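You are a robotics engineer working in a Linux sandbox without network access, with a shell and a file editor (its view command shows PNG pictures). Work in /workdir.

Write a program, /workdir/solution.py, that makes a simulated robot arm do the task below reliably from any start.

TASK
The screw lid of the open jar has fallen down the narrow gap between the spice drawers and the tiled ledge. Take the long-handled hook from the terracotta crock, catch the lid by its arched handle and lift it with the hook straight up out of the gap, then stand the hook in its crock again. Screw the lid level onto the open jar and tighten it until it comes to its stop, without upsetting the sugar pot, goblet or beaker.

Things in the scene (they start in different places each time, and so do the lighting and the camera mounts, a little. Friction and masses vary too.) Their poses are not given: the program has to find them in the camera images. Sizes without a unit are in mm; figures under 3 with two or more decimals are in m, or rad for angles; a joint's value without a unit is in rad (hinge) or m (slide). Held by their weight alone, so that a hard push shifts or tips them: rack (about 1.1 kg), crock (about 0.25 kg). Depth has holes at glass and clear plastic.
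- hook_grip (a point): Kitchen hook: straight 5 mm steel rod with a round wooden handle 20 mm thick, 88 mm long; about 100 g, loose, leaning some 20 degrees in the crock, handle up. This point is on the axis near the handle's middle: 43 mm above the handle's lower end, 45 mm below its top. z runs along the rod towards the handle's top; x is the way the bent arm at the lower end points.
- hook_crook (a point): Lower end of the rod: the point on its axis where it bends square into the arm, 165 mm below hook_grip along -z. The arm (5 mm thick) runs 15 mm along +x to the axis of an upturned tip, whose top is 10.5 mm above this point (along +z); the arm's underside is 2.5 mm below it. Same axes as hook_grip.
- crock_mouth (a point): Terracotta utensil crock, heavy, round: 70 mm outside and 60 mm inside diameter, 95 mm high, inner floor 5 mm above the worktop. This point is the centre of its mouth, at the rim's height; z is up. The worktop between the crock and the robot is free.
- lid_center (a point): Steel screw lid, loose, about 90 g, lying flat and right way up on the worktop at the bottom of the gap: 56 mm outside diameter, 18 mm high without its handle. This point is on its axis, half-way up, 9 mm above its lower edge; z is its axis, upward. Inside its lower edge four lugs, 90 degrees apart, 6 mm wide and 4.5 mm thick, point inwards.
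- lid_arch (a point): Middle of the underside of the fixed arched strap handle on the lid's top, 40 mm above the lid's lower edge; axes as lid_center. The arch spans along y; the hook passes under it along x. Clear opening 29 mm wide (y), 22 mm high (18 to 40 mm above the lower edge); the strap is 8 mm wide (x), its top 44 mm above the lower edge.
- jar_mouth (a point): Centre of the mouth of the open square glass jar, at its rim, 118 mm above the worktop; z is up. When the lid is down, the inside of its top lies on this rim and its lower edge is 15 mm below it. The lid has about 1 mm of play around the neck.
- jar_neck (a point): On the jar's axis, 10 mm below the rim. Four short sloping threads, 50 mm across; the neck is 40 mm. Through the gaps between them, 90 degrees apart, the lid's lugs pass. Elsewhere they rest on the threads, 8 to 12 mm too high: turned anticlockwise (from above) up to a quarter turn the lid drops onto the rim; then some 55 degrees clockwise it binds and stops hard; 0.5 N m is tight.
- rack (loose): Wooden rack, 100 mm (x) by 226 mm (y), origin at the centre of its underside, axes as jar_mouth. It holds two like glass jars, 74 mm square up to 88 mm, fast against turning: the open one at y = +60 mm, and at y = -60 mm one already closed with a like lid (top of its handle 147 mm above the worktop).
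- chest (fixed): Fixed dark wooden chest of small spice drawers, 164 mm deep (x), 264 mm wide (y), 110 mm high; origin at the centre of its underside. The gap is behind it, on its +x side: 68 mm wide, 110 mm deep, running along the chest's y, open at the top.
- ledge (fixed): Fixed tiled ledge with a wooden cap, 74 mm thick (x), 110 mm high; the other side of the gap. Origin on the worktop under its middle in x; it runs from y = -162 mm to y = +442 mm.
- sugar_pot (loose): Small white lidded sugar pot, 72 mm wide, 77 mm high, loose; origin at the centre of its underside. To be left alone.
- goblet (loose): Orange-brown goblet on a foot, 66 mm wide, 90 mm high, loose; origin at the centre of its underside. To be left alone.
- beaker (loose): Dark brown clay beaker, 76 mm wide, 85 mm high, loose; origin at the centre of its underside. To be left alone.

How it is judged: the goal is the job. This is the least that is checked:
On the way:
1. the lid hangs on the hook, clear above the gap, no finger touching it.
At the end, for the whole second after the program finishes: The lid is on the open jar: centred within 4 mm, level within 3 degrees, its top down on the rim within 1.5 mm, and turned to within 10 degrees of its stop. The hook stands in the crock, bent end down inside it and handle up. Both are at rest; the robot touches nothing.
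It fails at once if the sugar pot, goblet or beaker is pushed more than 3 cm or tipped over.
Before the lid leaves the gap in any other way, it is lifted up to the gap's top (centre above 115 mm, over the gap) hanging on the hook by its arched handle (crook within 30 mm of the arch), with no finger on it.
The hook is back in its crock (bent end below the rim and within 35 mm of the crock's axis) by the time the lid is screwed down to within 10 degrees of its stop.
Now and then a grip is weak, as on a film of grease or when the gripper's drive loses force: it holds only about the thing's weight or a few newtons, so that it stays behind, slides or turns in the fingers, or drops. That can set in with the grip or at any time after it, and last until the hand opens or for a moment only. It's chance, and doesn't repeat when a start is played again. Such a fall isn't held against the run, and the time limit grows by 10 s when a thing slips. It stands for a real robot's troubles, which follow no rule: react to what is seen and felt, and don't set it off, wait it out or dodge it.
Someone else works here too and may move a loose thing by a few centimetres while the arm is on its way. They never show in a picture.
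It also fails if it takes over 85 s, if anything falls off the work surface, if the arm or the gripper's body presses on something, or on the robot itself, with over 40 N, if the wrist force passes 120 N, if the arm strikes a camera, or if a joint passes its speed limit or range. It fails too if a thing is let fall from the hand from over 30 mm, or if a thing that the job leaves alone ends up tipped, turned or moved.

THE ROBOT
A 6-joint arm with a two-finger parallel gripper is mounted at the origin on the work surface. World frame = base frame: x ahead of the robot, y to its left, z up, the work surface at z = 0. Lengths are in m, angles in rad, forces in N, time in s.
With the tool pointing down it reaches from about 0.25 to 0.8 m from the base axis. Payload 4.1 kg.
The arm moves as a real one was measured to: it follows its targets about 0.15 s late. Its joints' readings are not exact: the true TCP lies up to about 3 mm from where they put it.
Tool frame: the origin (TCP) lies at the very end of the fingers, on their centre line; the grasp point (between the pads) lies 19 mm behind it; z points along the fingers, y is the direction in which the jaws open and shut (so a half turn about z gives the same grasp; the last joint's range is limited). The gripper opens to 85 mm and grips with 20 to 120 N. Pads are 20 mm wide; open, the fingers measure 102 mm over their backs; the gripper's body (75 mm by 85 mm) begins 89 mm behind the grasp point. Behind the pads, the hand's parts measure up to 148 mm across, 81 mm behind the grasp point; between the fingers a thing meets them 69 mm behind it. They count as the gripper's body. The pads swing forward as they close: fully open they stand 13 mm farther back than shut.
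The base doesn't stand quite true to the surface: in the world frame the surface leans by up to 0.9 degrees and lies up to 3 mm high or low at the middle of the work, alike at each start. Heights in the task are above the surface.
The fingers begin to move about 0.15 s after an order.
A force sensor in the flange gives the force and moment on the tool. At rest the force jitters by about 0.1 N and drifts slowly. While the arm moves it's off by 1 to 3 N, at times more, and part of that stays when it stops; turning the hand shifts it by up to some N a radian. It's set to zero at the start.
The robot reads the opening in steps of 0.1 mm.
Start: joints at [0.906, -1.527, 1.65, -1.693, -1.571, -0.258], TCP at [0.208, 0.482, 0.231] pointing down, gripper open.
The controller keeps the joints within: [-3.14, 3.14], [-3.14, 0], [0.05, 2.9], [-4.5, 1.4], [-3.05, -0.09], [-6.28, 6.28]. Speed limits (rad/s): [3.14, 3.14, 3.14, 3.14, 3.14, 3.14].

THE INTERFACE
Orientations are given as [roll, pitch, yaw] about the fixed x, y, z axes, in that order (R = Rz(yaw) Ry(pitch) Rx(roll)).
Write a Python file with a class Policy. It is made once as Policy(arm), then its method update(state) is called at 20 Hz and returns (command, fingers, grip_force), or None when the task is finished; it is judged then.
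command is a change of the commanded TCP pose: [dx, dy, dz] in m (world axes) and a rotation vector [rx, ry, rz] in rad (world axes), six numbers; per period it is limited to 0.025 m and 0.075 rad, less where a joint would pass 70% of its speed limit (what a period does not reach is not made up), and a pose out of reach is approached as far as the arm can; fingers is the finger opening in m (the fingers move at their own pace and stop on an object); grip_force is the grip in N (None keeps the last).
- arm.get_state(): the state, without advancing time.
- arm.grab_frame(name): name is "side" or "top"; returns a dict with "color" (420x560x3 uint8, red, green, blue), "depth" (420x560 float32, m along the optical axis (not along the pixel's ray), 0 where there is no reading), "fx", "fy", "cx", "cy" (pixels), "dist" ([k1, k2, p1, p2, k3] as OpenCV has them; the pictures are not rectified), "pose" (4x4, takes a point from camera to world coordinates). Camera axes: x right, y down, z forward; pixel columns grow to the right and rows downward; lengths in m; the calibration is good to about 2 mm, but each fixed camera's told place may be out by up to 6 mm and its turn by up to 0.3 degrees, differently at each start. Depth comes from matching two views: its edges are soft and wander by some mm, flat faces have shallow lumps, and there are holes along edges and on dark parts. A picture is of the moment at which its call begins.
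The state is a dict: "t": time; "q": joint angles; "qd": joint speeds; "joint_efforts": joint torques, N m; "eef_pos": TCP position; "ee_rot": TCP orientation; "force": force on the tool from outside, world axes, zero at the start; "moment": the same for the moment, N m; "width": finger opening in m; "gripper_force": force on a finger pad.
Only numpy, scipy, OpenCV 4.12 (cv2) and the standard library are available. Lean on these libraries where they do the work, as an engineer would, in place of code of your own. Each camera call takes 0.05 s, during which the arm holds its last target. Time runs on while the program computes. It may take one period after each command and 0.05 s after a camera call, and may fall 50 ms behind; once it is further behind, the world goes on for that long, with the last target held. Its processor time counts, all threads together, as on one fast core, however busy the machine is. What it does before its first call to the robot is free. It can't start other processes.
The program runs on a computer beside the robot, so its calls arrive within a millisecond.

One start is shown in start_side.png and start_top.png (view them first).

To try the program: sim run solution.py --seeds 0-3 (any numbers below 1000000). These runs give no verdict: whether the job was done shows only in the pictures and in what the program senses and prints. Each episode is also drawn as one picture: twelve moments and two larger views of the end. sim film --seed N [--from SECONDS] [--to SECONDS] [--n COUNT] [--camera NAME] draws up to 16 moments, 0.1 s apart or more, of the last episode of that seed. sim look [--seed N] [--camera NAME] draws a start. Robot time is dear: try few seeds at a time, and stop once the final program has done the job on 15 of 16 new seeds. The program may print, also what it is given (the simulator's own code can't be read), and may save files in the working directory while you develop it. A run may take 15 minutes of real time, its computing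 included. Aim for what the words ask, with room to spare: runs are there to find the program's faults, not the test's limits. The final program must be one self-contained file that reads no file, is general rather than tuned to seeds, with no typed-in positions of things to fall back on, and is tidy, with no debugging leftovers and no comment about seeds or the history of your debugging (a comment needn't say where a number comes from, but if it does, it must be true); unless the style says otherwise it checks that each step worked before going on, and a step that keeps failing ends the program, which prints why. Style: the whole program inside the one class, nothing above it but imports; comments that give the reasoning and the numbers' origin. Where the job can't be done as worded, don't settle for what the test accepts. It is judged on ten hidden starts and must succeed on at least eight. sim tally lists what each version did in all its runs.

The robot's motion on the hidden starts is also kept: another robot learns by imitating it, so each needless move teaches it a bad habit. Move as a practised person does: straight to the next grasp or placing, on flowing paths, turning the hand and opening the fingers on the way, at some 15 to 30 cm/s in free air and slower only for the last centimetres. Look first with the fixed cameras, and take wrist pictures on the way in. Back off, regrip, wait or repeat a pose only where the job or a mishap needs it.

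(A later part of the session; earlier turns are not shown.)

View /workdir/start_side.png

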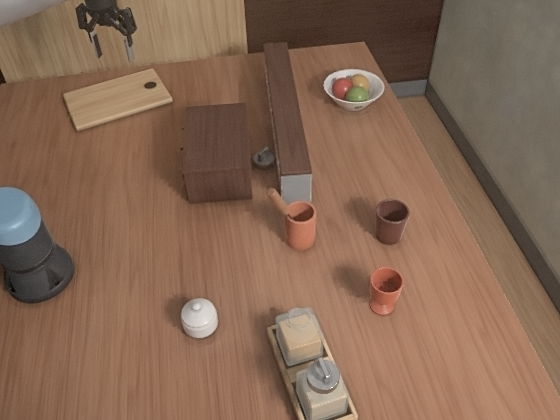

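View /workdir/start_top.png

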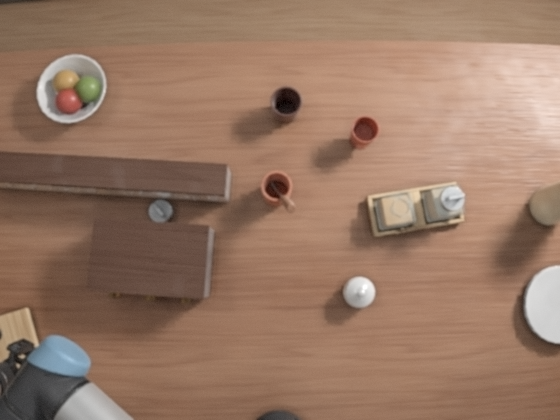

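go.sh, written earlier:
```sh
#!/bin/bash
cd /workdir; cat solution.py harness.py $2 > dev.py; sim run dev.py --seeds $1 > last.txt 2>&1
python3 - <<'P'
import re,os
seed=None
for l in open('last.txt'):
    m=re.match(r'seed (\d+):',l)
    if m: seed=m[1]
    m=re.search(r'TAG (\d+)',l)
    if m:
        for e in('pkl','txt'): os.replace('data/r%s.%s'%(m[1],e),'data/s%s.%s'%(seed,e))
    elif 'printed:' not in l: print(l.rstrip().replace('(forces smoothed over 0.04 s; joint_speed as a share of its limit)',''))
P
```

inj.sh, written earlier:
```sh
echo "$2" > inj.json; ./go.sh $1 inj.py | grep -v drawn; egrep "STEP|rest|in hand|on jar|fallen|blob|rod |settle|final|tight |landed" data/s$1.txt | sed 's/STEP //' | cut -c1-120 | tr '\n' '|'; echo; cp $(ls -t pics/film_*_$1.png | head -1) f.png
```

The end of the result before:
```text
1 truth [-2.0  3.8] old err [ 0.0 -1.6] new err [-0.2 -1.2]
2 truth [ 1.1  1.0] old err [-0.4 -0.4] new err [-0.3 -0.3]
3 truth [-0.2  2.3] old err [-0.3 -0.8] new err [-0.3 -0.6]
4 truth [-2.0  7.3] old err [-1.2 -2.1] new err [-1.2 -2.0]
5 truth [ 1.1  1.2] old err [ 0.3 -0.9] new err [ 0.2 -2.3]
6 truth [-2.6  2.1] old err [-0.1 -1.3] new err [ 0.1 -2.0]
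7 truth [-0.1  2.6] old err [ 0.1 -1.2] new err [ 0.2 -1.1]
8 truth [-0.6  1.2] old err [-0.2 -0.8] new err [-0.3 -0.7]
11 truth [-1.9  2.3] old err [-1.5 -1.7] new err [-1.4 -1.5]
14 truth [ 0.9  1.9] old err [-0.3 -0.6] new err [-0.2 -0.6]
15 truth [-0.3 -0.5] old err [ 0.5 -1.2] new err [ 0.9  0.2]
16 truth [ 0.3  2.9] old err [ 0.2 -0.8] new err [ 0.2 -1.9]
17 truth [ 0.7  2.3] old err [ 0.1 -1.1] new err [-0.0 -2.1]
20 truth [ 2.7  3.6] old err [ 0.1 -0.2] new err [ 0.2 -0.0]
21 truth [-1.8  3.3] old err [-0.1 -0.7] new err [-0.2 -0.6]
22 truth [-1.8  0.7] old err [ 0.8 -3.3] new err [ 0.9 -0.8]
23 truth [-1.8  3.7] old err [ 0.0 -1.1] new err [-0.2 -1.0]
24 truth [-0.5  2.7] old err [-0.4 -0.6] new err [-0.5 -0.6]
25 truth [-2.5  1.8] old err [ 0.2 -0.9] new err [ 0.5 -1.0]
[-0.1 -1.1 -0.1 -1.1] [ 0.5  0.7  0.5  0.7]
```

```bash
cd /workdir && cp solution.py tmp_s.py && for v in "brightness[normals[:, 1] < 0] *= 0.3" "brightness[normals[:, 1] < 0] *= 0.5" "brightness = np.minimum(brightness, brightness[:, -1:])" "brightness = np.minimum(brightness, brightness[:, -1:] + 0.1)"; do python3 - "$v" <<'P'
import sys
s=open('tmp_s.py').read().replace("brightness[normals[:, 1] < 0] = 0",sys.argv[1]);open('solution.py','w').write(s)
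P
echo "$v"; python3 lf.py | sed 's/.*new err//' | tr '\n' ' '; echo; done; cp tmp_s.py solution.py
```

```text
brightness[normals[:, 1] < 0] *= 0.3
 [-0.2 -1.2]  [-0.4 -0.3]  [-0.3 -0.7]  [-1.2 -2.0]  [ 0.2 -2.0]  [-0.1 -2.0]  [ 0.2 -1.1]  [-0.3 -0.7]  [-1.4 -1.6]  [-0.2 -0.6]  [ 0.9  0.0]  [ 0.2 -1.7]  [-0.0 -2.0]  [ 0.2 -0.1]  [-0.2 -0.6]  [ 0.8 -0.8]  [-0.2 -1.0]  [-0.5 -0.6]  [ 0.4 -1.1] [-0.1 -1.1 -0.1 -1.1] [ 0.5  0.7  0.5  0.6] 
brightness[normals[:, 1] < 0] *= 0.5
 [-0.2 -1.3]  [-0.5 -0.3]  [-0.4 -0.7]  [-1.1 -2.0]  [ 0.1 -1.4]  [-0.6 -1.6]  [ 0.2 -1.1]  [-0.2 -0.7]  [-1.4 -1.6]  [-0.2 -0.6]  [ 0.4  0.2]  [ 0.1 -1.2]  [ 0.1 -1.7]  [ 0.2 -0.1]  [-0.2 -0.6]  [ 0.7 -0.9]  [-0.2 -1.1]  [-0.4 -0.6]  [ 0.1 -1.0] [-0.1 -1.1 -0.2 -1.0] [ 0.5  0.7  0.5  0.5] 
brightness = np.minimum(brightness, brightness[:, -1:])
 [-0.1 -1.6]  [-0.3 -0.2]  [-0.3 -0.7]  [-1.1 -2.1]  [ 0.3 -0.9]  [-0.2 -1.3]  [ 0.1 -1.2]  [-0.3 -0.7]  [-1.4 -1.5]  [-0.2 -0.5]  [ 0.6  0.7]  [ 0.3 -0.8]  [ 0.1 -1.1]  [ 0.2  0.0]  [-0.2 -0.5]  [ 0.5 -0.7]  [-0.1 -1.0]  [-0.5 -0.5]  [ 0.2 -0.7] [-0.1 -1.1 -0.1 -0.8] [ 0.5  0.7  0.5  0.6] 
brightness = np.minimum(brightness, brightness[:, -1:] + 0.1)
 [-0.0 -1.6]  [-0.4 -0.2]  [-0.3 -0.8]  [-1.1 -2.1]  [ 0.3 -0.9]  [-0.1 -1.2]  [ 0.1 -1.2]  [-0.2 -0.8]  [-1.4 -1.5]  [-0.3 -0.6]  [ 0.5  0.6]  [ 0.3 -0.8]  [ 0.1 -1.1]  [ 0.2  0.1]  [-0.2 -0.6]  [ 0.7 -1.2]  [-0.2 -1.0]  [-0.5 -0.6]  [ 0.2 -0.9] [-0.1 -1.1 -0.1 -0.9] [ 0.5  0.7  0.5  0.6]
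```

```bash
cd /workdir && python3 - <<'P'
from ed import *
rep("brightness[normals[:, 1] < 0] = 0","brightness = np.minimum(brightness, brightness[:, -1:])")
rep("On the upper side of a shiny thing only the hue counts, as glints there outshine its edge.","Glints on a shiny thing outshine its edge, so there nothing counts as brighter than the background.")
rep('''self.fit_edges(view, points[keep], normals[keep], reach, shiny=True), 0.0]
        return centre
''','''self.fit_edges(view, points[keep], normals[keep], reach, shiny=True), 0.0]
        # Against where seated lids ended up, this fit was measured to be 0.8 mm too near the camera on average.
        return centre - 0.0008 * self.ray(self.facing_camera())
''')
P
python3 lf.py | tail -1; rm tmp_s.py
bash inj.sh 26 '{"step":"seat_lid","after":0.35,"open":0.07,"for":0.6}'; cp f.png f1.png
bash inj.sh 27 '{"step":"enter_gap","after":0.7,"open":0.04,"for":0.4}'; cp f.png f2.png
bash inj.sh 28 '{"step":"tighten","after":0.9,"fake":1}'
```

```text
[-0.1 -1.1  0.0 -0.0] [ 0.5  0.7  0.5  0.6]
seed 26: ran (30.7 s)
  peaks : {'wrist_N': 46.26, 'joint_speed': 0.57}
    21.2 s: the grip on the lid has gone weak
    Done: the lid was turned 51 degrees to 0.61 N m; its lower edge is seen at 103 mm.
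1 run
 0.10 reach_hook| 3.95 draw_hook| 5.40 enter_gap| 7.65 lift_lid| 9.55 set_lid_down|11.75 unhook|12.55 return_hook|14.70 leave_hook|15.40 take_lid|17.90 raise_lid|18.70 centre_lid|20.65 seat_lid|21.20 regrip_on_jar|23.25 landed [ 0.0004 -0.0003  0.1127]|23.25 find_thread|26.20 landed [-0.0003 -0.0003  0.104 ]|26.20 tighten|28.30 leave_jar|
seed 27: ran (18.25 s, 0.05 s of it while the program computed)
  peaks : {'wrist_N': 8.55, 'joint_speed': 0.5}; upsets: ['rack was moved 32 mm at 3.8 s']
    5.3 s: the grip on the hook has gone weak
    12.2 s: the grip on the hook has gone weak
    12.8 s: the hook has left the hand
    Stopped: the hook has fallen where the hand has no room to take it
1 run
 0.10 reach_hook| 3.90 draw_hook| 5.35 let_hook_settle| 9.90 draw_hook|11.35 enter_gap|12.25 put_hook_back|12.80 look_for_hook|
seed 28: ran (30.8 s, 0.05 s of it while the program computed)
  peaks : {'wrist_N': 46.48, 'joint_speed': 0.56}
    24.3 s: INJECTED alarm
    Done: the lid was turned 61 degrees to 0.52 N m; its lower edge is seen at 103 mm.
1 run
 0.10 reach_hook| 3.50 draw_hook| 4.95 enter_gap| 7.85 lift_lid| 9.75 set_lid_down|12.65 unhook|13.45 return_hook|15.40 leave_hook|16.10 take_lid|18.10 raise_lid|18.90 centre_lid|20.95 seat_lid|23.25 landed [ 0.0003 -0.0003  0.1034]|23.25 find_thread|23.40 landed [ 0.0003 -0.0002  0.1034]|23.40 tighten|24.30 regrip_on_jar|26.20 landed [ 0.0004 -0.0003  0.1033]|26.20 find_thread|26.35 landed [ 0.0004 -0.0003  0.1033]|26.35 tighten|28.40 leave_jar|
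```

```bash
cd /workdir && grep -v "hook seen" data/s27.txt; python3 wk.py 27; python3 tb.py 27 8.5 10.5
```

View /workdir/f2.png

```text
 0.10 STEP reach_hook
 3.90 STEP draw_hook
 5.35 STEP let_hook_settle
 9.90 STEP draw_hook
11.35 STEP enter_gap
12.25 STEP put_hook_back
12.80 STEP look_for_hook
data/s27.pkl 5.35
  gf   41   41   41   14    7   45   45   45   46   46   46   46   46   46   46   46   46   46   46   46   46   46   46   46   46   46   46   46   46   46   46   46   46   46   46   46   46   46   46
  w  18.7 18.7 18.7 19.5 19.7 18.6 18.6 18.6 18.6 18.6 18.6 18.6 18.6 18.6 18.6 18.6 18.6 18.6 18.6 18.6 18.6 18.6 18.6 18.6 18.6 18.6 18.6 18.6 18.6 18.6 18.6 18.6 18.6 18.6 18.6 18.6 18.6 18.6 18.6
  op    0    0    0    0    0    0    0    0    0    0    0    0    0    0    0    0    0    0    0    0    0    0    0    0    0    0    0    0    0    0    0    0    0    0    0    0    0    0    0
  z   234  244  254  263  270  275  273  269  266  265  264  264  263  262  262  261  260  259  258  257  256  255  254  253  251  250  248  247  245  243  242  240  238  236  234  232  230  228  226
  Fz -0.7 -0.5 -0.9 -0.8  1.7  2.7 -0.3 -1.7 -0.8 -0.9 -0.6 -0.6 -0.3 -0.5 -0.6 -0.2 -0.6 -0.7 -0.5 -0.2 -0.7 -0.4 -0.4 -0.5 -0.6 -1.0 -0.2 -0.7 -0.8 -0.5 -0.9 -0.5 -0.9 -0.7 -0.7  0.0 -0.1  0.2 -0.3
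data/s27.pkl 12.25
  gf   41   41   41    0    0    0    0    0    0    0    0    0    0    0    0    0    0    0    0    0    0    0    0    0    0    0    0    0    0    0    0    0    0    0    0    0    0    0    0
  w  18.7 18.7 18.7 24.6 32.1 39.0 40.0 40.0 40.0 40.0 40.0 34.1 26.6 19.1 11.5  4.1  0.1  0.0  6.0 13.4 21.0 28.4 35.9 43.4 51.0 58.4 60.0 60.0 60.0 60.0 60.0 60.0 60.0 60.0 60.0 60.0 60.0 60.0 60.0
  op    0    0    0    0    0    0    0    0    0    0    0    0    0    0   60   60   60   60   60   60   60   60   60   60   60   60   60   60   60   60   60   60   60   60   60   60   60   60   60
  z   300  300  299  298  298  298  299  303  309  316  324  331  337  341  343  344  344  344  344  344  343  343  343  343  343  343  343  343  343  343  343  343  343  343  342  342  341  341  340
  Fz -1.0 -0.5 -0.3  0.7 -0.1 -0.6 -1.1 -0.9 -0.1 -0.4 -0.8 -0.3  0.5  0.7  1.2  1.9  0.5  0.9  0.2  0.1  0.1 -0.2 -0.3  0.2  0.1 -0.1 -0.2 -0.0 -0.2  0.0  0.1  0.0  0.1  0.0  0.2 -0.2  0.5  0.3  0.3
8.50 [582.44 -55.68 164.91] [-1.78  0.17 -8.76] -4.8 [ 0.00  0.00  0.00] [ 0.00  0.00  0.00] 18.6 45.6
8.55 [582.31 -55.66 163.01] [-1.76  0.18 -8.56] -4.8 [-0.32 -0.28 -0.10] [-0.01  0.02 -0.01] 18.6 45.6
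8.60 [582.19 -55.65 161.16] [-1.75  0.18 -8.36] -4.8 [-0.27  0.14 -0.21] [ 0.00  0.01  0.01] 18.6 45.6
8.65 [582.07 -55.63 159.37] [-1.73  0.17 -8.15] -4.8 [ 0.14 -0.42 -0.11] [ 0.01  0.01  0.01] 18.6 45.6
8.70 [581.97 -55.63 157.64] [-1.73  0.19 -7.94] -4.8 [-0.34 -0.09  0.19] [ 0.01  0.02  0.01] 18.6 45.6
8.75 [581.84 -55.60 155.94] [-1.70  0.17 -7.70] -4.8 [-0.24  0.20  0.20] [ 0.00  0.02  0.00] 18.6 45.6
8.80 [581.73 -55.59 154.30] [-1.67  0.17 -7.46] -4.8 [ 0.13 -0.22  0.11] [-0.00  0.02  0.01] 18.6 45.6
8.85 [581.64 -55.58 152.73] [-1.66  0.17 -7.21] -4.8 [ 0.25 -0.36 -0.16] [-0.01  0.01 -0.00] 18.6 45.6
8.90 [581.54 -55.56 151.21] [-1.65  0.16 -6.96] -4.8 [-0.14 -0.02 -0.24] [ 0.01  0.03  0.01] 18.6 45.6
8.95 [581.45 -55.54 149.77] [-1.63  0.15 -6.71] -4.8 [-0.82  0.20 -0.25] [ 0.00  0.04 -0.00] 18.6 45.6
9.00 [581.36 -55.52 148.38] [-1.61  0.14 -6.44] -4.8 [-0.32 -0.18 -0.19] [ 0.01  0.02  0.01] 18.6 45.6
9.05 [581.27 -55.53 147.06] [-1.59  0.17 -6.17] -4.8 [ 0.21  0.18  0.06] [ 0.00  0.02  0.00] 18.6 45.6
9.10 [581.18 -55.51 145.81] [-1.57  0.15 -5.89] -4.8 [-0.64  0.21  0.16] [-0.00  0.04 -0.00] 18.6 45.6
9.15 [581.12 -55.49 144.65] [-1.56  0.13 -5.63] -4.8 [-0.55  0.43 -0.06] [ 0.00  0.04  0.00] 18.6 45.6
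9.20 [581.08 -55.50 143.58] [-1.58  0.16 -5.39] -4.8 [ 0.15  0.15  0.26] [ 0.01  0.03  0.00] 18.6 45.6
9.25 [581.00 -55.47 142.53] [-1.55  0.14 -5.08] -4.8 [-0.47  0.18  1.56] [ 0.01 -0.16  0.01] 18.6 45.6
9.30 [581.17 -55.54 141.93] [ 0.00  0.00  0.50] -4.8 [-2.37  0.41  7.36] [ 0.05 -0.36  0.03] 18.6 46.2
9.35 [581.37 -55.59 141.54] [-0.20  0.05  0.89] -4.8 [-3.61  0.37 10.90] [ 0.06 -0.53  0.04] 18.6 46.6
9.40 [581.53 -55.55 141.71] [-0.37  0.01  0.72] -4.8 [ 0.29 -0.33  3.37] [-0.12 -0.81 -0.02] 18.6 46.0
9.45 [581.91 -55.61 142.54] [-0.74  0.07 -0.11] -4.8 [ 0.24 -0.00  1.57] [-0.03 -0.24  0.00] 18.6 45.9
9.50 [582.13 -55.64 143.16] [-0.97  0.10 -0.74] -4.8 [-0.54 -0.35  0.30] [-0.01  0.01 -0.00] 18.6 45.9
9.55 [582.31 -55.65 143.57] [-1.14  0.11 -1.15] -4.8 [-0.21 -0.10 -0.11] [-0.01  0.01 -0.01] 18.6 45.9
9.60 [582.39 -55.65 143.81] [-1.22  0.11 -1.38] -4.8 [-0.14 -0.15 -0.23] [-0.01  0.03 -0.00] 18.6 45.9
9.65 [582.44 -55.64 143.94] [-1.28  0.10 -1.51] -4.8 [-0.13 -0.27 -0.16] [-0.01  0.02 -0.00] 18.6 45.8
9.70 [582.49 -55.67 144.04] [-1.32  0.13 -1.61] -4.8 [-0.16 -0.09  0.88] [-0.01 -0.10  0.00] 24.5 0.0
9.75 [582.56 -55.68 144.17] [-1.39  0.14 -1.74] -4.8 [-0.49 -0.09  1.20] [-0.02 -0.09 -0.00] 32.0 0.0
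9.80 [582.55 -55.68 144.18] [-2.34  0.26 -5.80] -4.8 [-0.24 -0.18  1.21] [-0.01 -0.08 -0.00] 39.4 0.0
9.85 [582.56 -55.69 144.16] [-3.30  0.38 -9.83] -4.8 [-0.41 -0.18  1.35] [-0.02 -0.12  0.00] 47.0 0.0
9.90 [582.49 -55.75 143.50] [-3.23  0.43 -9.17] -4.8 [ 0.19 -0.40  1.59] [-0.03 -0.17 -0.00] 54.0 0.0
9.95 [582.12 -55.69 141.61] [-2.86  0.38 -7.27] -4.8 [-0.34 -0.48  1.25] [-0.02 -0.11  0.01] 55.0 0.0
10.00 [581.41 -55.55 139.21] [-2.16  0.24 -4.88] -4.8 [-0.34  0.15 -0.10] [ 0.00 -0.01  0.01] 55.0 0.0
10.05 [580.96 -55.46 137.66] [-1.70  0.15 -3.33] -4.8 [-0.19  0.77  0.86] [ 0.00 -0.04  0.02] 55.0 0.0
10.10 [580.82 -55.47 136.95] [-1.57  0.15 -2.62] -4.8 [ 0.29 -0.14  0.57] [-0.01 -0.07  0.00] 49.0 0.0
10.15 [580.70 -55.44 136.51] [-1.45  0.13 -2.18] -4.8 [-0.00  0.47  0.67] [-0.01 -0.07  0.00] 41.7 0.0
10.20 [580.66 -55.46 136.30] [-1.41  0.15 -1.96] -4.8 [ 0.08 -0.08  0.97] [-0.01 -0.08 -0.00] 34.1 0.0
10.25 [580.64 -55.44 136.19] [-1.39  0.12 -1.86] -4.8 [-0.09 -0.33  1.02] [-0.01 -0.07 -0.00] 26.6 0.0
10.30 [580.64 -55.46 136.14] [-1.38  0.14 -1.80] -4.8 [-0.75 -0.83  1.91] [-0.09 -0.02 -0.04] 19.3 18.5
10.35 [580.68 -55.44 136.19] [-1.43  0.13 -1.86] -4.8 [-0.67  0.31  2.04] [ 0.10 -0.02  0.04] 18.7 41.3
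10.40 [580.67 -55.41 136.18] [-1.48  0.11 -0.94] -4.8 [-0.92  0.33  1.95] [ 0.10 -0.01  0.04] 18.7 41.3
10.45 [580.67 -55.43 136.19] [-1.68  0.14  1.74] -4.8 [-0.93  0.37  1.78] [ 0.09 -0.01  0.04] 18.7 41.3
10.50 [580.59 -55.40 136.30] [-1.93  0.15  6.03] -4.8 [-0.01  0.17  0.19] [ 0.03 -0.04  0.02] 18.7 41.3
```

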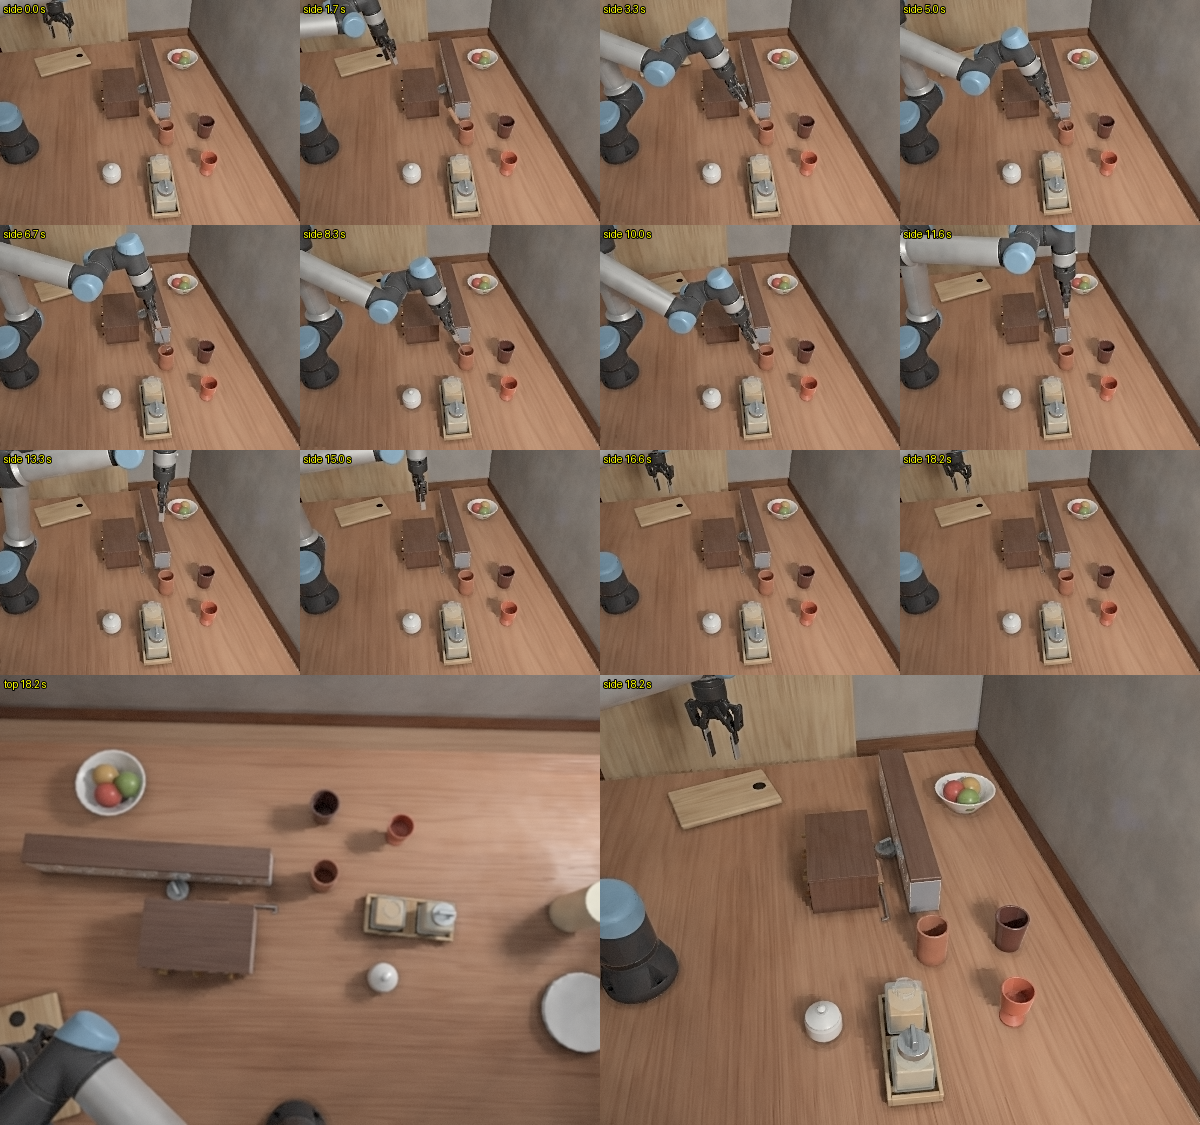

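```bash
cd /workdir && python3 - <<'P'
from ed import *
rep('''        wood &= ~self.within(top, self.crock, 0.04) & ~self.within(top, self.rack, 0.07)
''','''        for thing, radius in ((self.crock, 0.04), (self.rack, 0.1), (self.closed_jar(), 0.1)):     # new too, if moved
            wood &= ~self.within(top, thing, radius)
''')
rep('''        jar = self.rack - 0.12 * self.ray(self.rack_yaw + np.pi / 2)
        uv = self.project(view, jar + np.mgrid''','''        uv = self.project(view, self.closed_jar() + np.mgrid''')
rep('''self.project(view, self.rack - 0.06 * self.ray(self.rack_yaw + np.pi / 2) + 0.06 * self.UP)''','''self.project(view, (self.rack + self.closed_jar()) / 2 + 0.06 * self.UP)''')
rep('''    def rack_solids(self''','''    def closed_jar(self):
        return self.rack - 0.12 * self.ray(self.rack_yaw + np.pi / 2)

    def rack_solids(self''')
P
cat > inj2.py <<'P'

Rec = Policy
class Policy(Rec):
    n = 0; began = None; done = False; jam = False
    def rack_moved(self, a, b):
        self.n += 1
        return super().rack_moved(a, b) or self.n == 1
    def note(self, *a):
        super().note(*a)
        if a[:2] == ('STEP', 'centre_lid') and self.began is None: self.began = self.t
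    def grip_trouble(self):
        if self.began is not None and not self.done and self.t >= self.began + 0.6:
            self.done = True; return 'INJECTED alarm'
        return super().grip_trouble()
    def torque(self):
        if not self.jam and self.wound > 0.3:
            if self.wound > 0.3 and getattr(self, 'hits', 0) >= 1: self.jam = True
            self.hits = getattr(self, 'hits', 0) + 1
            return 0.6
        return super().torque()
P
./go.sh 29 inj2.py; egrep "STEP|landed|held" data/s29.txt | sed 's/STEP //' | tr '\n' '|'; python3 - <<'P'
from u import *;from solution import Policy;from types import SimpleNamespace as NS
d=pickle.load(open('data/s27.pkl','rb'));P=Policy(None);P.__dict__.update(d)
V={f['name']:NS(camera=d['cameras'][f['name']],**f,xyz=None) for f in d['frames']}
try:P.find_fallen_hook(V['top'],V['side']);print(P.crook,P.axis)
except RuntimeError as e:print(e)
P
```

```text
seed 29: ran (35.45 s, 0.05 s of it while the program computed)
  peaks : {'wrist_N': 46.13, 'joint_speed': 0.49}
    19.6 s: INJECTED alarm
    24.4 s: the rack has been moved
    29.4 s: the lid binds too early
    Done: the lid was turned 60 degrees to 0.40 N m; its lower edge is seen at 104 mm.
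seed 29 drawn, picture: /workdir/pics/film_47_29.png
1 run
 0.10 reach_hook| 4.20 draw_hook| 5.65 enter_gap| 8.10 lift_lid|10.00 set_lid_down|12.30 unhook|13.10 return_hook|15.25 leave_hook|15.95 take_lid|18.20 raise_lid|19.00 centre_lid|19.60 put_lid_back|22.00 raise_lid|22.80 centre_lid|24.45 back_off_jar|25.10 centre_lid|25.85 held lid [-0.0031  0.0008  0.    ]|25.85 seat_lid|27.00 landed [ 0.0004 -0.0004  0.115 ]|27.00 find_thread|28.55 landed [ 0.0007 -0.0005  0.104 ]|28.55 tighten|29.35 unjam_lid|29.90 find_thread|30.05 landed [ 0.001  -0.0007  0.1051]|30.05 tighten|33.05 leave_jar|the hook has fallen where the hand has no room to take it
```

```bash
cd /workdir && python3 tb.py 29 31.3 33.2 2; python3 - <<'P'
from u import *;from solution import Policy;from types import SimpleNamespace as NS
d=pickle.load(open('data/s27.pkl','rb'));P=Policy(None);P.__dict__.update(d)
V={f['name']:NS(camera=d['cameras'][f['name']],**f,xyz=None) for f in d['frames']}
try:P.find_fallen_hook(V['top'],V['side'])
except RuntimeError as e:print(e)
print(P.crook+.166*P.axis,P.axis,P.gap_middle,P.rack)
top=V['top'];h=P.cloud(top)[...,2];w=P.newcomers(top)&(P.warmth(top.color)>.1)&(h>.008)&(h<.225)
im=top.color[...,::-1].copy();im[w]=[0,255,0];cv2.imwrite('o.png',cv2.resize(im,None,fx=2,fy=2))
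P
```

View /workdir/o.png

```text
31.30 [ 574.26 -240.63  105.20] [-2.18  1.48 -4.39] 62.0 [ 0.00  0.00  0.00] [ 0.00  0.00  0.00] 50.4 87.0
31.40 [ 574.22 -240.64  105.19] [-2.19  1.52 -4.41] 60.0 [ 1.45  0.05  0.48] [-0.05 -0.02 -0.01] 50.4 87.0
31.50 [ 574.16 -240.64  105.18] [-2.18  1.54 -4.42] 58.3 [ 0.82 -0.45  0.97] [-0.06 -0.04  0.03] 50.4 87.0
31.60 [ 574.11 -240.62  105.15] [-2.18  1.55 -4.39] 56.9 [ 1.59 -0.74  1.32] [-0.03  0.05  0.01] 50.4 87.1
31.70 [ 574.06 -240.62  105.16] [-2.19  1.59 -4.39] 55.5 [ 1.27 -0.95  1.40] [-0.06  0.06  0.01] 50.4 87.1
31.80 [ 573.99 -240.61  105.16] [-2.18  1.60 -4.38] 54.1 [ 1.73 -1.73  1.69] [-0.07  0.04  0.02] 50.4 87.1
31.90 [ 573.94 -240.59  105.15] [-2.18  1.60 -4.38] 52.7 [ 1.90 -1.54  0.87] [-0.09  0.03  0.03] 50.4 87.0
32.00 [ 573.87 -240.55  105.14] [-2.17  1.59 -4.38] 51.4 [ 2.17 -1.75  1.09] [-0.06  0.03  0.03] 50.4 87.0
32.10 [ 573.82 -240.51  105.15] [-2.18  1.59 -4.39] 50.0 [ 2.40 -1.80  1.47] [-0.01  0.02  0.05] 50.4 87.0
32.20 [ 573.78 -240.47  105.13] [-2.19  1.58 -4.37] 48.6 [ 2.11 -2.02  1.58] [ 0.08  0.01  0.11] 50.4 87.1
32.30 [ 573.74 -240.30  105.13] [-2.24  1.49 -4.33] 47.3 [ 1.93 -1.10  2.30] [ 0.59  0.16  0.32] 50.4 87.1
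32.40 [ 573.70 -240.06  105.13] [-2.29  1.35 -4.32] 46.0 [ 4.43 -1.31  0.50] [ 0.34 -0.47  0.35] 50.4 86.9
32.50 [ 573.72 -240.22  105.13] [-2.31  1.51 -4.40] 44.9 [ 4.64 -3.31 -0.98] [-0.11 -0.67  0.30] 50.4 86.9
32.60 [ 573.66 -240.26  105.11] [-2.25  1.55 -4.45] 44.0 [ 4.27 -4.25 -0.15] [-0.20 -0.62  0.30] 50.4 86.9
32.70 [ 573.65 -240.31  105.11] [-2.24  1.60 -4.50] 43.2 [ 4.40 -4.29  0.67] [-0.20 -0.57  0.31] 50.4 87.0
32.80 [ 573.66 -240.32  105.09] [-2.25  1.61 -3.99] 42.4 [ 4.57 -4.22  0.61] [-0.22 -0.54  0.31] 50.4 87.0
32.90 [ 573.68 -240.35  105.14] [-2.28  1.64 -3.04] 41.9 [ 4.80 -4.49 -0.56] [-0.14 -0.62  0.21] 50.4 86.9
33.00 [ 573.54 -240.17  105.29] [-2.13  1.46 -2.19] 42.2 [ 7.76 -5.62 -8.63] [-0.53 -1.49 -0.01] 50.4 86.2
33.10 [ 573.24 -240.02  105.56] [-1.83  1.31 -2.46] 42.3 [  7.46  -6.15 -15.30] [-0.76 -1.57 -0.05] 50.4 85.5
33.20 [ 573.01 -239.92  105.69] [-1.60  1.21 -2.58] 42.4 [  7.31  -6.53 -18.41] [-0.88 -1.61 -0.08] 50.4 85.3
the hook has fallen where the hand has no room to take it
[0.6283044  0.65210501 0.04933801] [-0.00146564 -0.36420836  0.93131634] [0.57755142 0.23948434 0.        ] [ 0.56170897 -0.23893063  0.        ]
```

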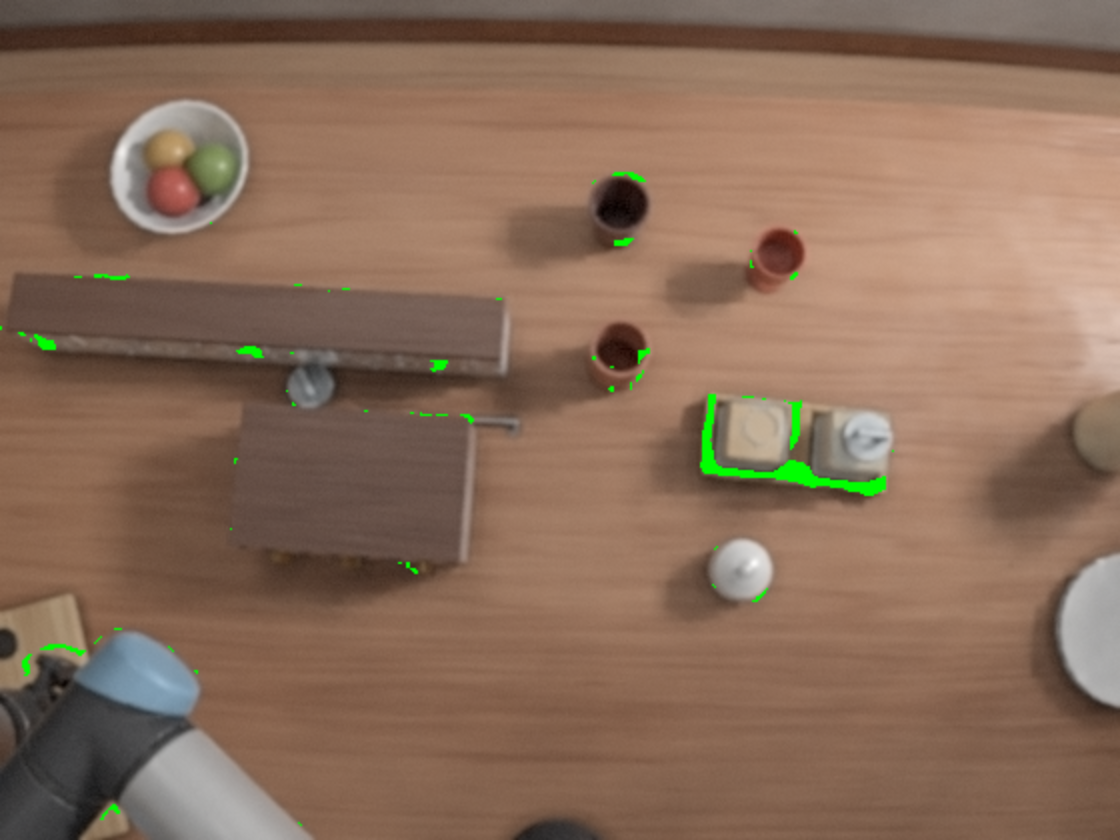

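```bash
cd /workdir && python3 - <<'P'
from ed import *
rep('''            if 0.018 < along < 0.04 and across < 0.01:      # points of 88 by 20 mm spread by 25 and 6 mm
''','''            # The points of a face 88 by 20 mm spread by 25 and 6 mm. Noise along depth edges makes smaller patches.
            if len(blob) > 100 and 0.018 < along < 0.04 and across < 0.01:
''')
from u import *;from solution import Policy;from types import SimpleNamespace as NS
d=pickle.load(open('data/s29.pkl','rb'));P=Policy(None);P.__dict__.update(d)
ims=[]
for f in d['frames'][-3:]:
    v=NS(camera=d['cameras']['side'],**f,xyz=None);c=P.project(v,P.rack+.11*P.UP).astype(int);K=5
    im=np.pad(f['color'],((160,160),(160,160),(0,0)))[c[1]+120:c[1]+290,c[0]+105:c[0]+235,::-1];o=c-[55,40]
    im=cv2.resize(im,None,fx=K,fy=K,interpolation=cv2.INTER_CUBIC)
    for x in P.rack_solids(*P.rack[:2],P.rack_yaw):
        for u_ in P.project(v,P.contour(v,x)[0])[::2]: cv2.circle(im,tuple(((u_-o+.5)*K).astype(int)),1,(0,255,0),-1)
    ims.append(im)
cv2.imwrite('o.png',np.hstack(ims))
for s in (20,21,22,23,24,25,26,28,29):
    d=pickle.load(open('data/s%d.pkl'%s,'rb'));t=float([l for l in d['notes'] if 'leave_jar' in l][-1][:5])
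    L=[x for x in d['log'] if t-1.2<x['t']<t-.05];z=d['zero'][1][2]
    print(s,' '.join('%.2f'%(x['moment'][2]-z) for x in L))
P
```

View /workdir/o.png

```text
20 0.16 0.17 0.17 0.18 0.19 0.20 0.22 0.22 0.23 0.24 0.26 0.25 0.26 0.27 0.27 0.30 0.37 0.49 0.61 0.70 0.63 0.34 0.23
21 0.10 0.10 0.11 0.12 0.13 0.14 0.15 0.17 0.17 0.18 0.18 0.19 0.20 0.20 0.22 0.26 0.34 0.45 0.59 0.69 0.60 0.29 0.15
22 0.08 0.09 0.11 0.11 0.11 0.12 0.14 0.14 0.14 0.14 0.14 0.14 0.16 0.17 0.19 0.21 0.30 0.43 0.57 0.58 0.47 0.21
23 0.02 0.04 0.04 0.04 0.05 0.06 0.07 0.09 0.08 0.09 0.10 0.10 0.11 0.12 0.15 0.21 0.32 0.45 0.57 0.65 0.55 0.21
24 0.07 0.07 0.09 0.09 0.09 0.09 0.11 0.13 0.14 0.14 0.15 0.16 0.16 0.17 0.17 0.23 0.31 0.43 0.56 0.60 0.46 0.19
25 0.09 0.10 0.11 0.11 0.12 0.12 0.14 0.13 0.14 0.15 0.16 0.16 0.17 0.16 0.20 0.25 0.33 0.42 0.56 0.55 0.49 0.20
26 0.12 0.12 0.12 0.13 0.15 0.15 0.16 0.18 0.17 0.18 0.18 0.19 0.21 0.23 0.22 0.25 0.35 0.46 0.60 0.72 0.63 0.32
28 0.14 0.14 0.14 0.15 0.16 0.16 0.17 0.17 0.17 0.20 0.21 0.21 0.22 0.22 0.24 0.23 0.27 0.38 0.52 0.64 0.57 0.22
29 0.11 0.11 0.11 0.11 0.12 0.14 0.14 0.20 0.29 0.41 0.49 0.44 0.40 0.39 0.39 0.39 0.39 0.40 0.39 0.40 0.39 0.30 0.13
```

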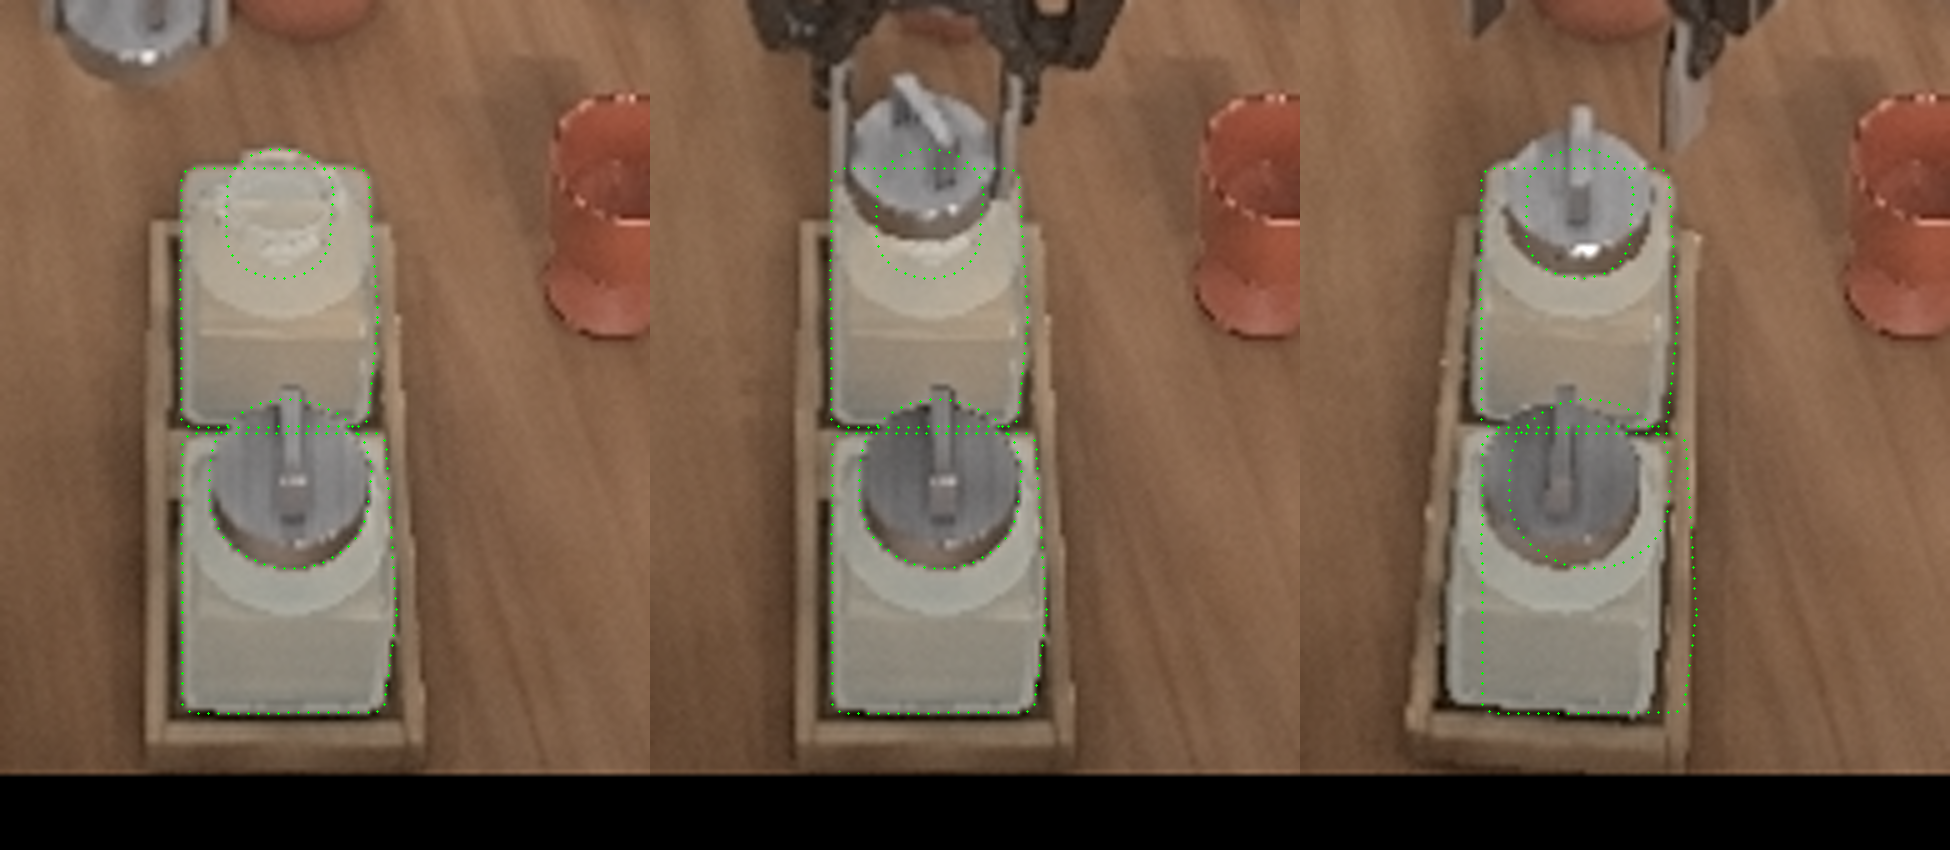

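```bash
cd /workdir && cat > inj3.py <<'P'

Rec = Policy
class Policy(Rec):
    def comply(self, push, turn=0.0, climb=0.0):
        if push == 45.0: push, self.grip = 20.0, 80.0
        if push == 20.0: push, self.grip = 72.0, 115.0
        return super().comply(push, turn, climb)
P
./go.sh 29 inj3.py; python3 - <<'P'
from u import *
for s in range(30):
    try:d=pickle.load(open('data/s%d.pkl'%s,'rb'))
    except: continue
    try:
        t0=float([l for l in d['notes'] if 'STEP tighten' in l][-1][:5]);t=float([l for l in d['notes'] if 'leave_jar' in l][-1][:5])
    except: continue
    L=[x for x in d['log'] if t0<x['t']<t-.05];z=d['zero'][1][2];m=np.array([x['moment'][2]-z for x in L]);j=m[2:]-m[:-2]
    k=np.argmax(m>.36);y=np.degrees(np.unwrap([x['ee_rot'][2] for x in L]))
    print(s,'push %.0f'%max(x['force'][2] for x in L),'max jump before %.2f at %.0f deg'%(j[:max(1,k-4)].max(),y[0]-y[j[:max(1,k-4)].argmax()+2]),'stop at %.0f'%(y[0]-y[k]),' '.join('%.2f'%x for x in m[k-4:k+12]))
P
```

```text
seed 29: ran (27.85 s, 0.05 s of it while the program computed)
  peaks : {'wrist_N': 74.01, 'joint_speed': 0.49}
    Done: the lid was turned 51 degrees to 0.59 N m; its lower edge is seen at 105 mm.
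seed 29 drawn, picture: /workdir/pics/film_48_29.png
1 run
0 push 31 max jump before 0.03 at 0 deg stop at 48 0.22 0.24 0.26 0.30 0.43 0.58 0.61 0.42
1 push 33 max jump before 0.08 at 48 deg stop at 50 0.20 0.25 0.30 0.36 0.45 0.49 0.49 0.47 0.47 0.47 0.47 0.48 0.49 0.49 0.49 0.48
2 push 31 max jump before 0.03 at 0 deg stop at 48 0.20 0.20 0.22 0.27 0.37 0.50 0.59 0.40 0.10
3 push 31 max jump before 0.03 at 0 deg stop at 49 0.20 0.20 0.22 0.28 0.36 0.44 0.51 0.58 0.52 0.16
4 push 45 max jump before 0.05 at 0 deg stop at 45 0.22 0.22 0.23 0.29 0.38 0.47 0.53 0.59 0.50 0.22
5 push 47 max jump before 0.04 at 39 deg stop at 51 0.16 0.18 0.20 0.26 0.37 0.52 0.57 0.43 0.17
6 push 47 max jump before 0.05 at 15 deg stop at 49 0.26 0.29 0.30 0.33 0.40 0.53 0.66 0.59 0.25 0.12
7 push 47 max jump before 0.03 at 10 deg stop at 50 0.21 0.23 0.26 0.32 0.39 0.53 0.65 0.57 0.23 0.10
8 push 46 max jump before 0.05 at 10 deg stop at 50 0.27 0.28 0.28 0.31 0.37 0.50 0.64 0.56 0.20 0.08
10 push 46 max jump before 0.04 at 43 deg stop at 48 0.20 0.21 0.24 0.31 0.39 0.47 0.50 0.58 0.51 0.20
11 push 45 max jump before 0.05 at 0 deg stop at 49 0.27 0.26 0.29 0.32 0.41 0.49 0.62 0.75 0.66 0.29
12 push 46 max jump before 0.03 at 34 deg stop at 48 0.18 0.20 0.26 0.35 0.42 0.48 0.61 0.54 0.37 0.15
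14 push 47 max jump before 0.03 at 39 deg stop at 48 0.21 0.20 0.22 0.31 0.44 0.57 0.68 0.58 0.22 0.14
15 push 47 max jump before 0.04 at 4 deg stop at 49 0.12 0.14 0.17 0.25 0.38 0.49 0.46 0.48 0.49 0.51 0.43 0.33 0.17 0.09
16 push 46 max jump before 0.05 at 8 deg stop at 52 0.23 0.23 0.24 0.33 0.46 0.63 0.76 0.67 0.32 0.15
17 push 48 max jump before 0.04 at 40 deg stop at 50 0.20 0.22 0.26 0.31 0.39 0.49 0.63 0.73 0.61 0.25
20 push 46 max jump before 0.05 at 2 deg stop at 50 0.26 0.27 0.27 0.30 0.37 0.49 0.61 0.70 0.63 0.34 0.23
21 push 46 max jump before 0.04 at 17 deg stop at 47 0.20 0.22 0.26 0.34 0.45 0.59 0.69 0.60 0.29 0.15
22 push 47 max jump before 0.03 at 8 deg stop at 50 0.17 0.19 0.21 0.30 0.43 0.57 0.58 0.47 0.21
23 push 48 max jump before 0.04 at 60 deg stop at 62 0.12 0.15 0.21 0.32 0.45 0.57 0.65 0.55 0.21
24 push 46 max jump before 0.05 at 37 deg stop at 46 0.17 0.17 0.23 0.31 0.43 0.56 0.60 0.46 0.19
25 push 47 max jump before 0.03 at 50 deg stop at 52 0.16 0.20 0.25 0.33 0.42 0.56 0.55 0.49 0.20
26 push 46 max jump before 0.06 at 0 deg stop at 48 0.23 0.22 0.25 0.35 0.46 0.60 0.72 0.63 0.32
28 push 47 max jump before 0.04 at 4 deg stop at 25 0.22 0.24 0.23 0.27 0.38 0.52 0.64 0.57 0.22
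29 push 74 max jump before 0.04 at 3 deg stop at 48 0.15 0.17 0.22 0.34 0.48 0.58 0.66 0.55 0.24
```

```bash
cd /workdir && python3 - <<'P'
from ed import *
sub('tighten','''
    def tighten(self):
        """Turns the lid clockwise to 0.5 N m, slowing down before the stop that is due after some 0.96 rad.

        Only friction keeps the rack from turning too, and a slippery one was seen to turn at 0.4 N m under 45 N, so
        the pressure on it grows to 65 N. Should it turn all the same, 0.07 rad more end the turn once 0.36 N m have
        been felt: the binding before the stop was measured to take only up to 0.3 N m.
        """
        self.remedy, self.grip = self.regrip_on_jar, 110.0
        turned = beyond = 0.0
        while self.torque() < 0.5 and beyond < 0.07:
            if turned > 1.4:
                raise self.Mishap("the lid does not come to its stop")
            rate = min(0.01 + 0.3 * turned, np.interp(self.wound, [0.5, 0.75], [0.04, 0.012]))
            if beyond or self.torque() > 0.36:
                rate = 0.007
                beyond += rate
            self.comply(np.interp(self.wound, [0.0, 0.6], [20.0, 65.0]), -rate)
            turned, self.wound = turned + rate, self.wound + rate
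            yield
        self.tightness = self.torque()
        self.halt()                         # unloads the arm, so that it does not spring when the fingers open
        yield from self.wait(0.2)
        if self.wound < 0.55:
            self.remedy = self.unjam_lid
            raise self.Mishap("the lid binds too early")
        return self.leave_jar
''')
P
awk 'length>120{print FILENAME": "FNR": "length}' solution.py; ./go.sh 29-30; python3 tb.py 29 24.0 27.2 2
```

```text
seed 29: ran (29.86 s, 0.06 s of it while the program computed)
  peaks : {'wrist_N': 66.7, 'joint_speed': 0.49}
    4.9 s: the grip on the hook has gone weak
    5.9 s: the grip on the hook has gone weak
    Done: the lid was turned 50 degrees to 0.59 N m; its lower edge is seen at 104 mm.
seed 30: ran (28.3 s)
  peaks : {'wrist_N': 64.59, 'joint_speed': 0.4}
    Done: the lid was turned 49 degrees to 0.56 N m; its lower edge is seen at 104 mm.
seed 29 drawn, picture: /workdir/pics/film_50_29.png
seed 30 drawn, picture: /workdir/pics/film_50_30.png
2 run
24.01 [ 573.76 -239.97  115.99] [-0.52  0.39 -0.25] 76.4 [ 0.00  0.00  0.00] [ 0.00  0.00  0.00] 53.1 43.0
24.11 [ 573.61 -239.82  116.12] [-0.37  0.24 -0.08] 79.1 [ 0.43  0.43 -2.89] [ 0.11 -0.06  0.03] 53.1 42.7
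24.21 [ 573.49 -239.71  116.24] [-0.25  0.14  0.01] 82.3 [ 0.14  1.05 -4.75] [ 0.07 -0.06  0.04] 53.1 42.5
24.31 [ 573.40 -239.67  116.34] [-0.16  0.10  0.05] 85.7 [ 0.04  1.42 -6.92] [ 0.07 -0.05  0.05] 53.1 42.4
24.41 [ 573.31 -239.63  116.39] [-0.07  0.06  0.09] 89.1 [-0.63  0.30 -7.32] [ 0.05 -0.05  0.06] 53.1 42.3
24.51 [ 573.23 -239.56  116.38] [ 0.01 -0.01 -1.69] 92.6 [-0.42  1.63 -8.73] [ 0.03 -0.05  0.06] 53.1 42.2
24.61 [ 573.22 -239.56  115.77] [ 0.02 -0.01 -2.92] 94.8 [-0.90  1.59 -9.41] [ 0.04 -0.06  0.07] 53.1 42.1
24.71 [ 573.22 -239.56  114.35] [ 0.02 -0.01 -3.34] 95.5 [-1.43  1.30 -9.61] [ 0.04 -0.07  0.07] 53.1 42.1
24.81 [ 573.19 -239.55  112.60] [ 0.05 -0.02 -3.42] 95.7 [-1.12  1.09 -9.49] [ 0.06 -0.10  0.07] 53.1 42.1
24.91 [ 573.22 -239.52  110.81] [ 0.03 -0.05 -3.46] 95.8 [-0.62  1.05 -9.01] [ 0.07 -0.12  0.07] 53.1 42.1
25.01 [ 573.21 -239.52  108.97] [ 0.03 -0.05 -3.45] 95.8 [-0.81  1.72 -9.65] [ 0.06 -0.12  0.07] 53.1 42.1
25.11 [ 573.20 -239.53  107.14] [ 0.04 -0.04 -3.05] 95.8 [-1.31  1.21 -9.28] [ 0.05 -0.05  0.06] 53.1 42.1
25.21 [ 573.18 -239.54  105.38] [ 0.06 -0.03 -2.32] 95.8 [-1.04  1.29 -9.57] [ 0.04 -0.06  0.06] 53.1 42.1
25.31 [ 573.61 -239.84  104.93] [-0.40  0.28 -1.59] 95.8 [-2.73  2.54  5.86] [ 0.36  0.57  0.05] 53.1 43.4
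25.41 [ 573.86 -240.01  104.89] [-0.69  0.48 -1.37] 95.8 [-3.14  2.87  7.99] [ 0.41  0.68  0.07] 53.1 43.6
25.51 [ 574.39 -240.41  105.94] [-1.23  0.88 -2.31] 95.7 [-1.26  1.70 15.08] [ 0.12  0.34  0.08] 48.5 115.5
25.61 [ 574.36 -240.48  105.95] [-1.20  0.95 -2.32] 94.8 [-1.31  0.99 14.04] [-0.14  0.20  0.10] 48.5 115.4
25.71 [ 574.30 -240.52  105.96] [-1.14  0.99 -2.52] 92.9 [-1.54  0.61 13.65] [-0.22  0.27  0.10] 48.5 115.4
25.81 [ 574.30 -240.54  105.96] [-1.14  1.01 -2.91] 89.8 [-1.60  0.14 15.07] [-0.20  0.38  0.10] 48.5 115.5
25.91 [ 574.38 -240.62  105.91] [-1.22  1.09 -3.41] 85.7 [-1.83  0.65 17.55] [-0.14  0.48  0.10] 48.5 115.7
26.01 [ 574.50 -240.65  105.83] [-1.36  1.12 -3.94] 81.3 [-2.01  0.93 22.29] [ 0.30  0.84  0.10] 48.5 116.1
26.11 [ 574.67 -240.63  105.74] [-1.62  1.16 -4.44] 76.8 [-2.99  2.69 28.83] [ 0.81  1.26  0.12] 48.5 116.7
26.21 [ 574.77 -240.64  105.66] [-1.93  1.29 -4.94] 72.2 [-4.90  3.70 36.26] [ 1.33  2.03  0.13] 48.5 117.3
26.31 [ 574.75 -240.66  105.57] [-2.23  1.51 -5.40] 67.7 [-6.62  4.54 41.69] [ 1.72  2.66  0.15] 48.5 117.9
26.41 [ 574.75 -240.61  105.48] [-2.56  1.68 -5.71] 63.5 [-6.78  5.65 46.35] [ 1.95  2.82  0.15] 48.5 118.3
26.51 [ 574.66 -240.55  105.41] [-2.81  1.84 -5.87] 60.0 [-6.03  4.54 50.45] [ 1.94  2.76  0.16] 48.5 118.7
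26.61 [ 574.57 -240.52  105.37] [-3.01  2.00 -5.98] 57.2 [-4.31  3.15 51.88] [ 1.73  2.44  0.16] 48.5 118.8
26.71 [ 574.45 -240.47  105.35] [-3.10  2.11 -6.09] 55.0 [-3.05  1.78 52.47] [ 1.47  1.99  0.18] 48.5 118.9
26.81 [ 574.34 -240.39  105.32] [-3.13  2.12 -6.18] 53.3 [-1.89  0.76 52.43] [ 1.24  1.61  0.18] 48.5 118.9
26.91 [ 574.26 -240.36  105.31] [-3.14  2.16 -6.26] 51.8 [-0.64  0.17 53.43] [ 1.10  1.38  0.18] 48.5 119.0
27.01 [ 574.19 -240.33  105.27] [-3.14  2.18 -6.30] 50.3 [-0.81  0.27 53.29] [ 1.04  1.31  0.20] 48.5 119.0
27.11 [ 574.08 -240.31  105.26] [-3.13  2.23 -6.32] 49.0 [-1.17 -0.41 55.00] [ 1.12  1.67  0.28] 48.5 119.2
```

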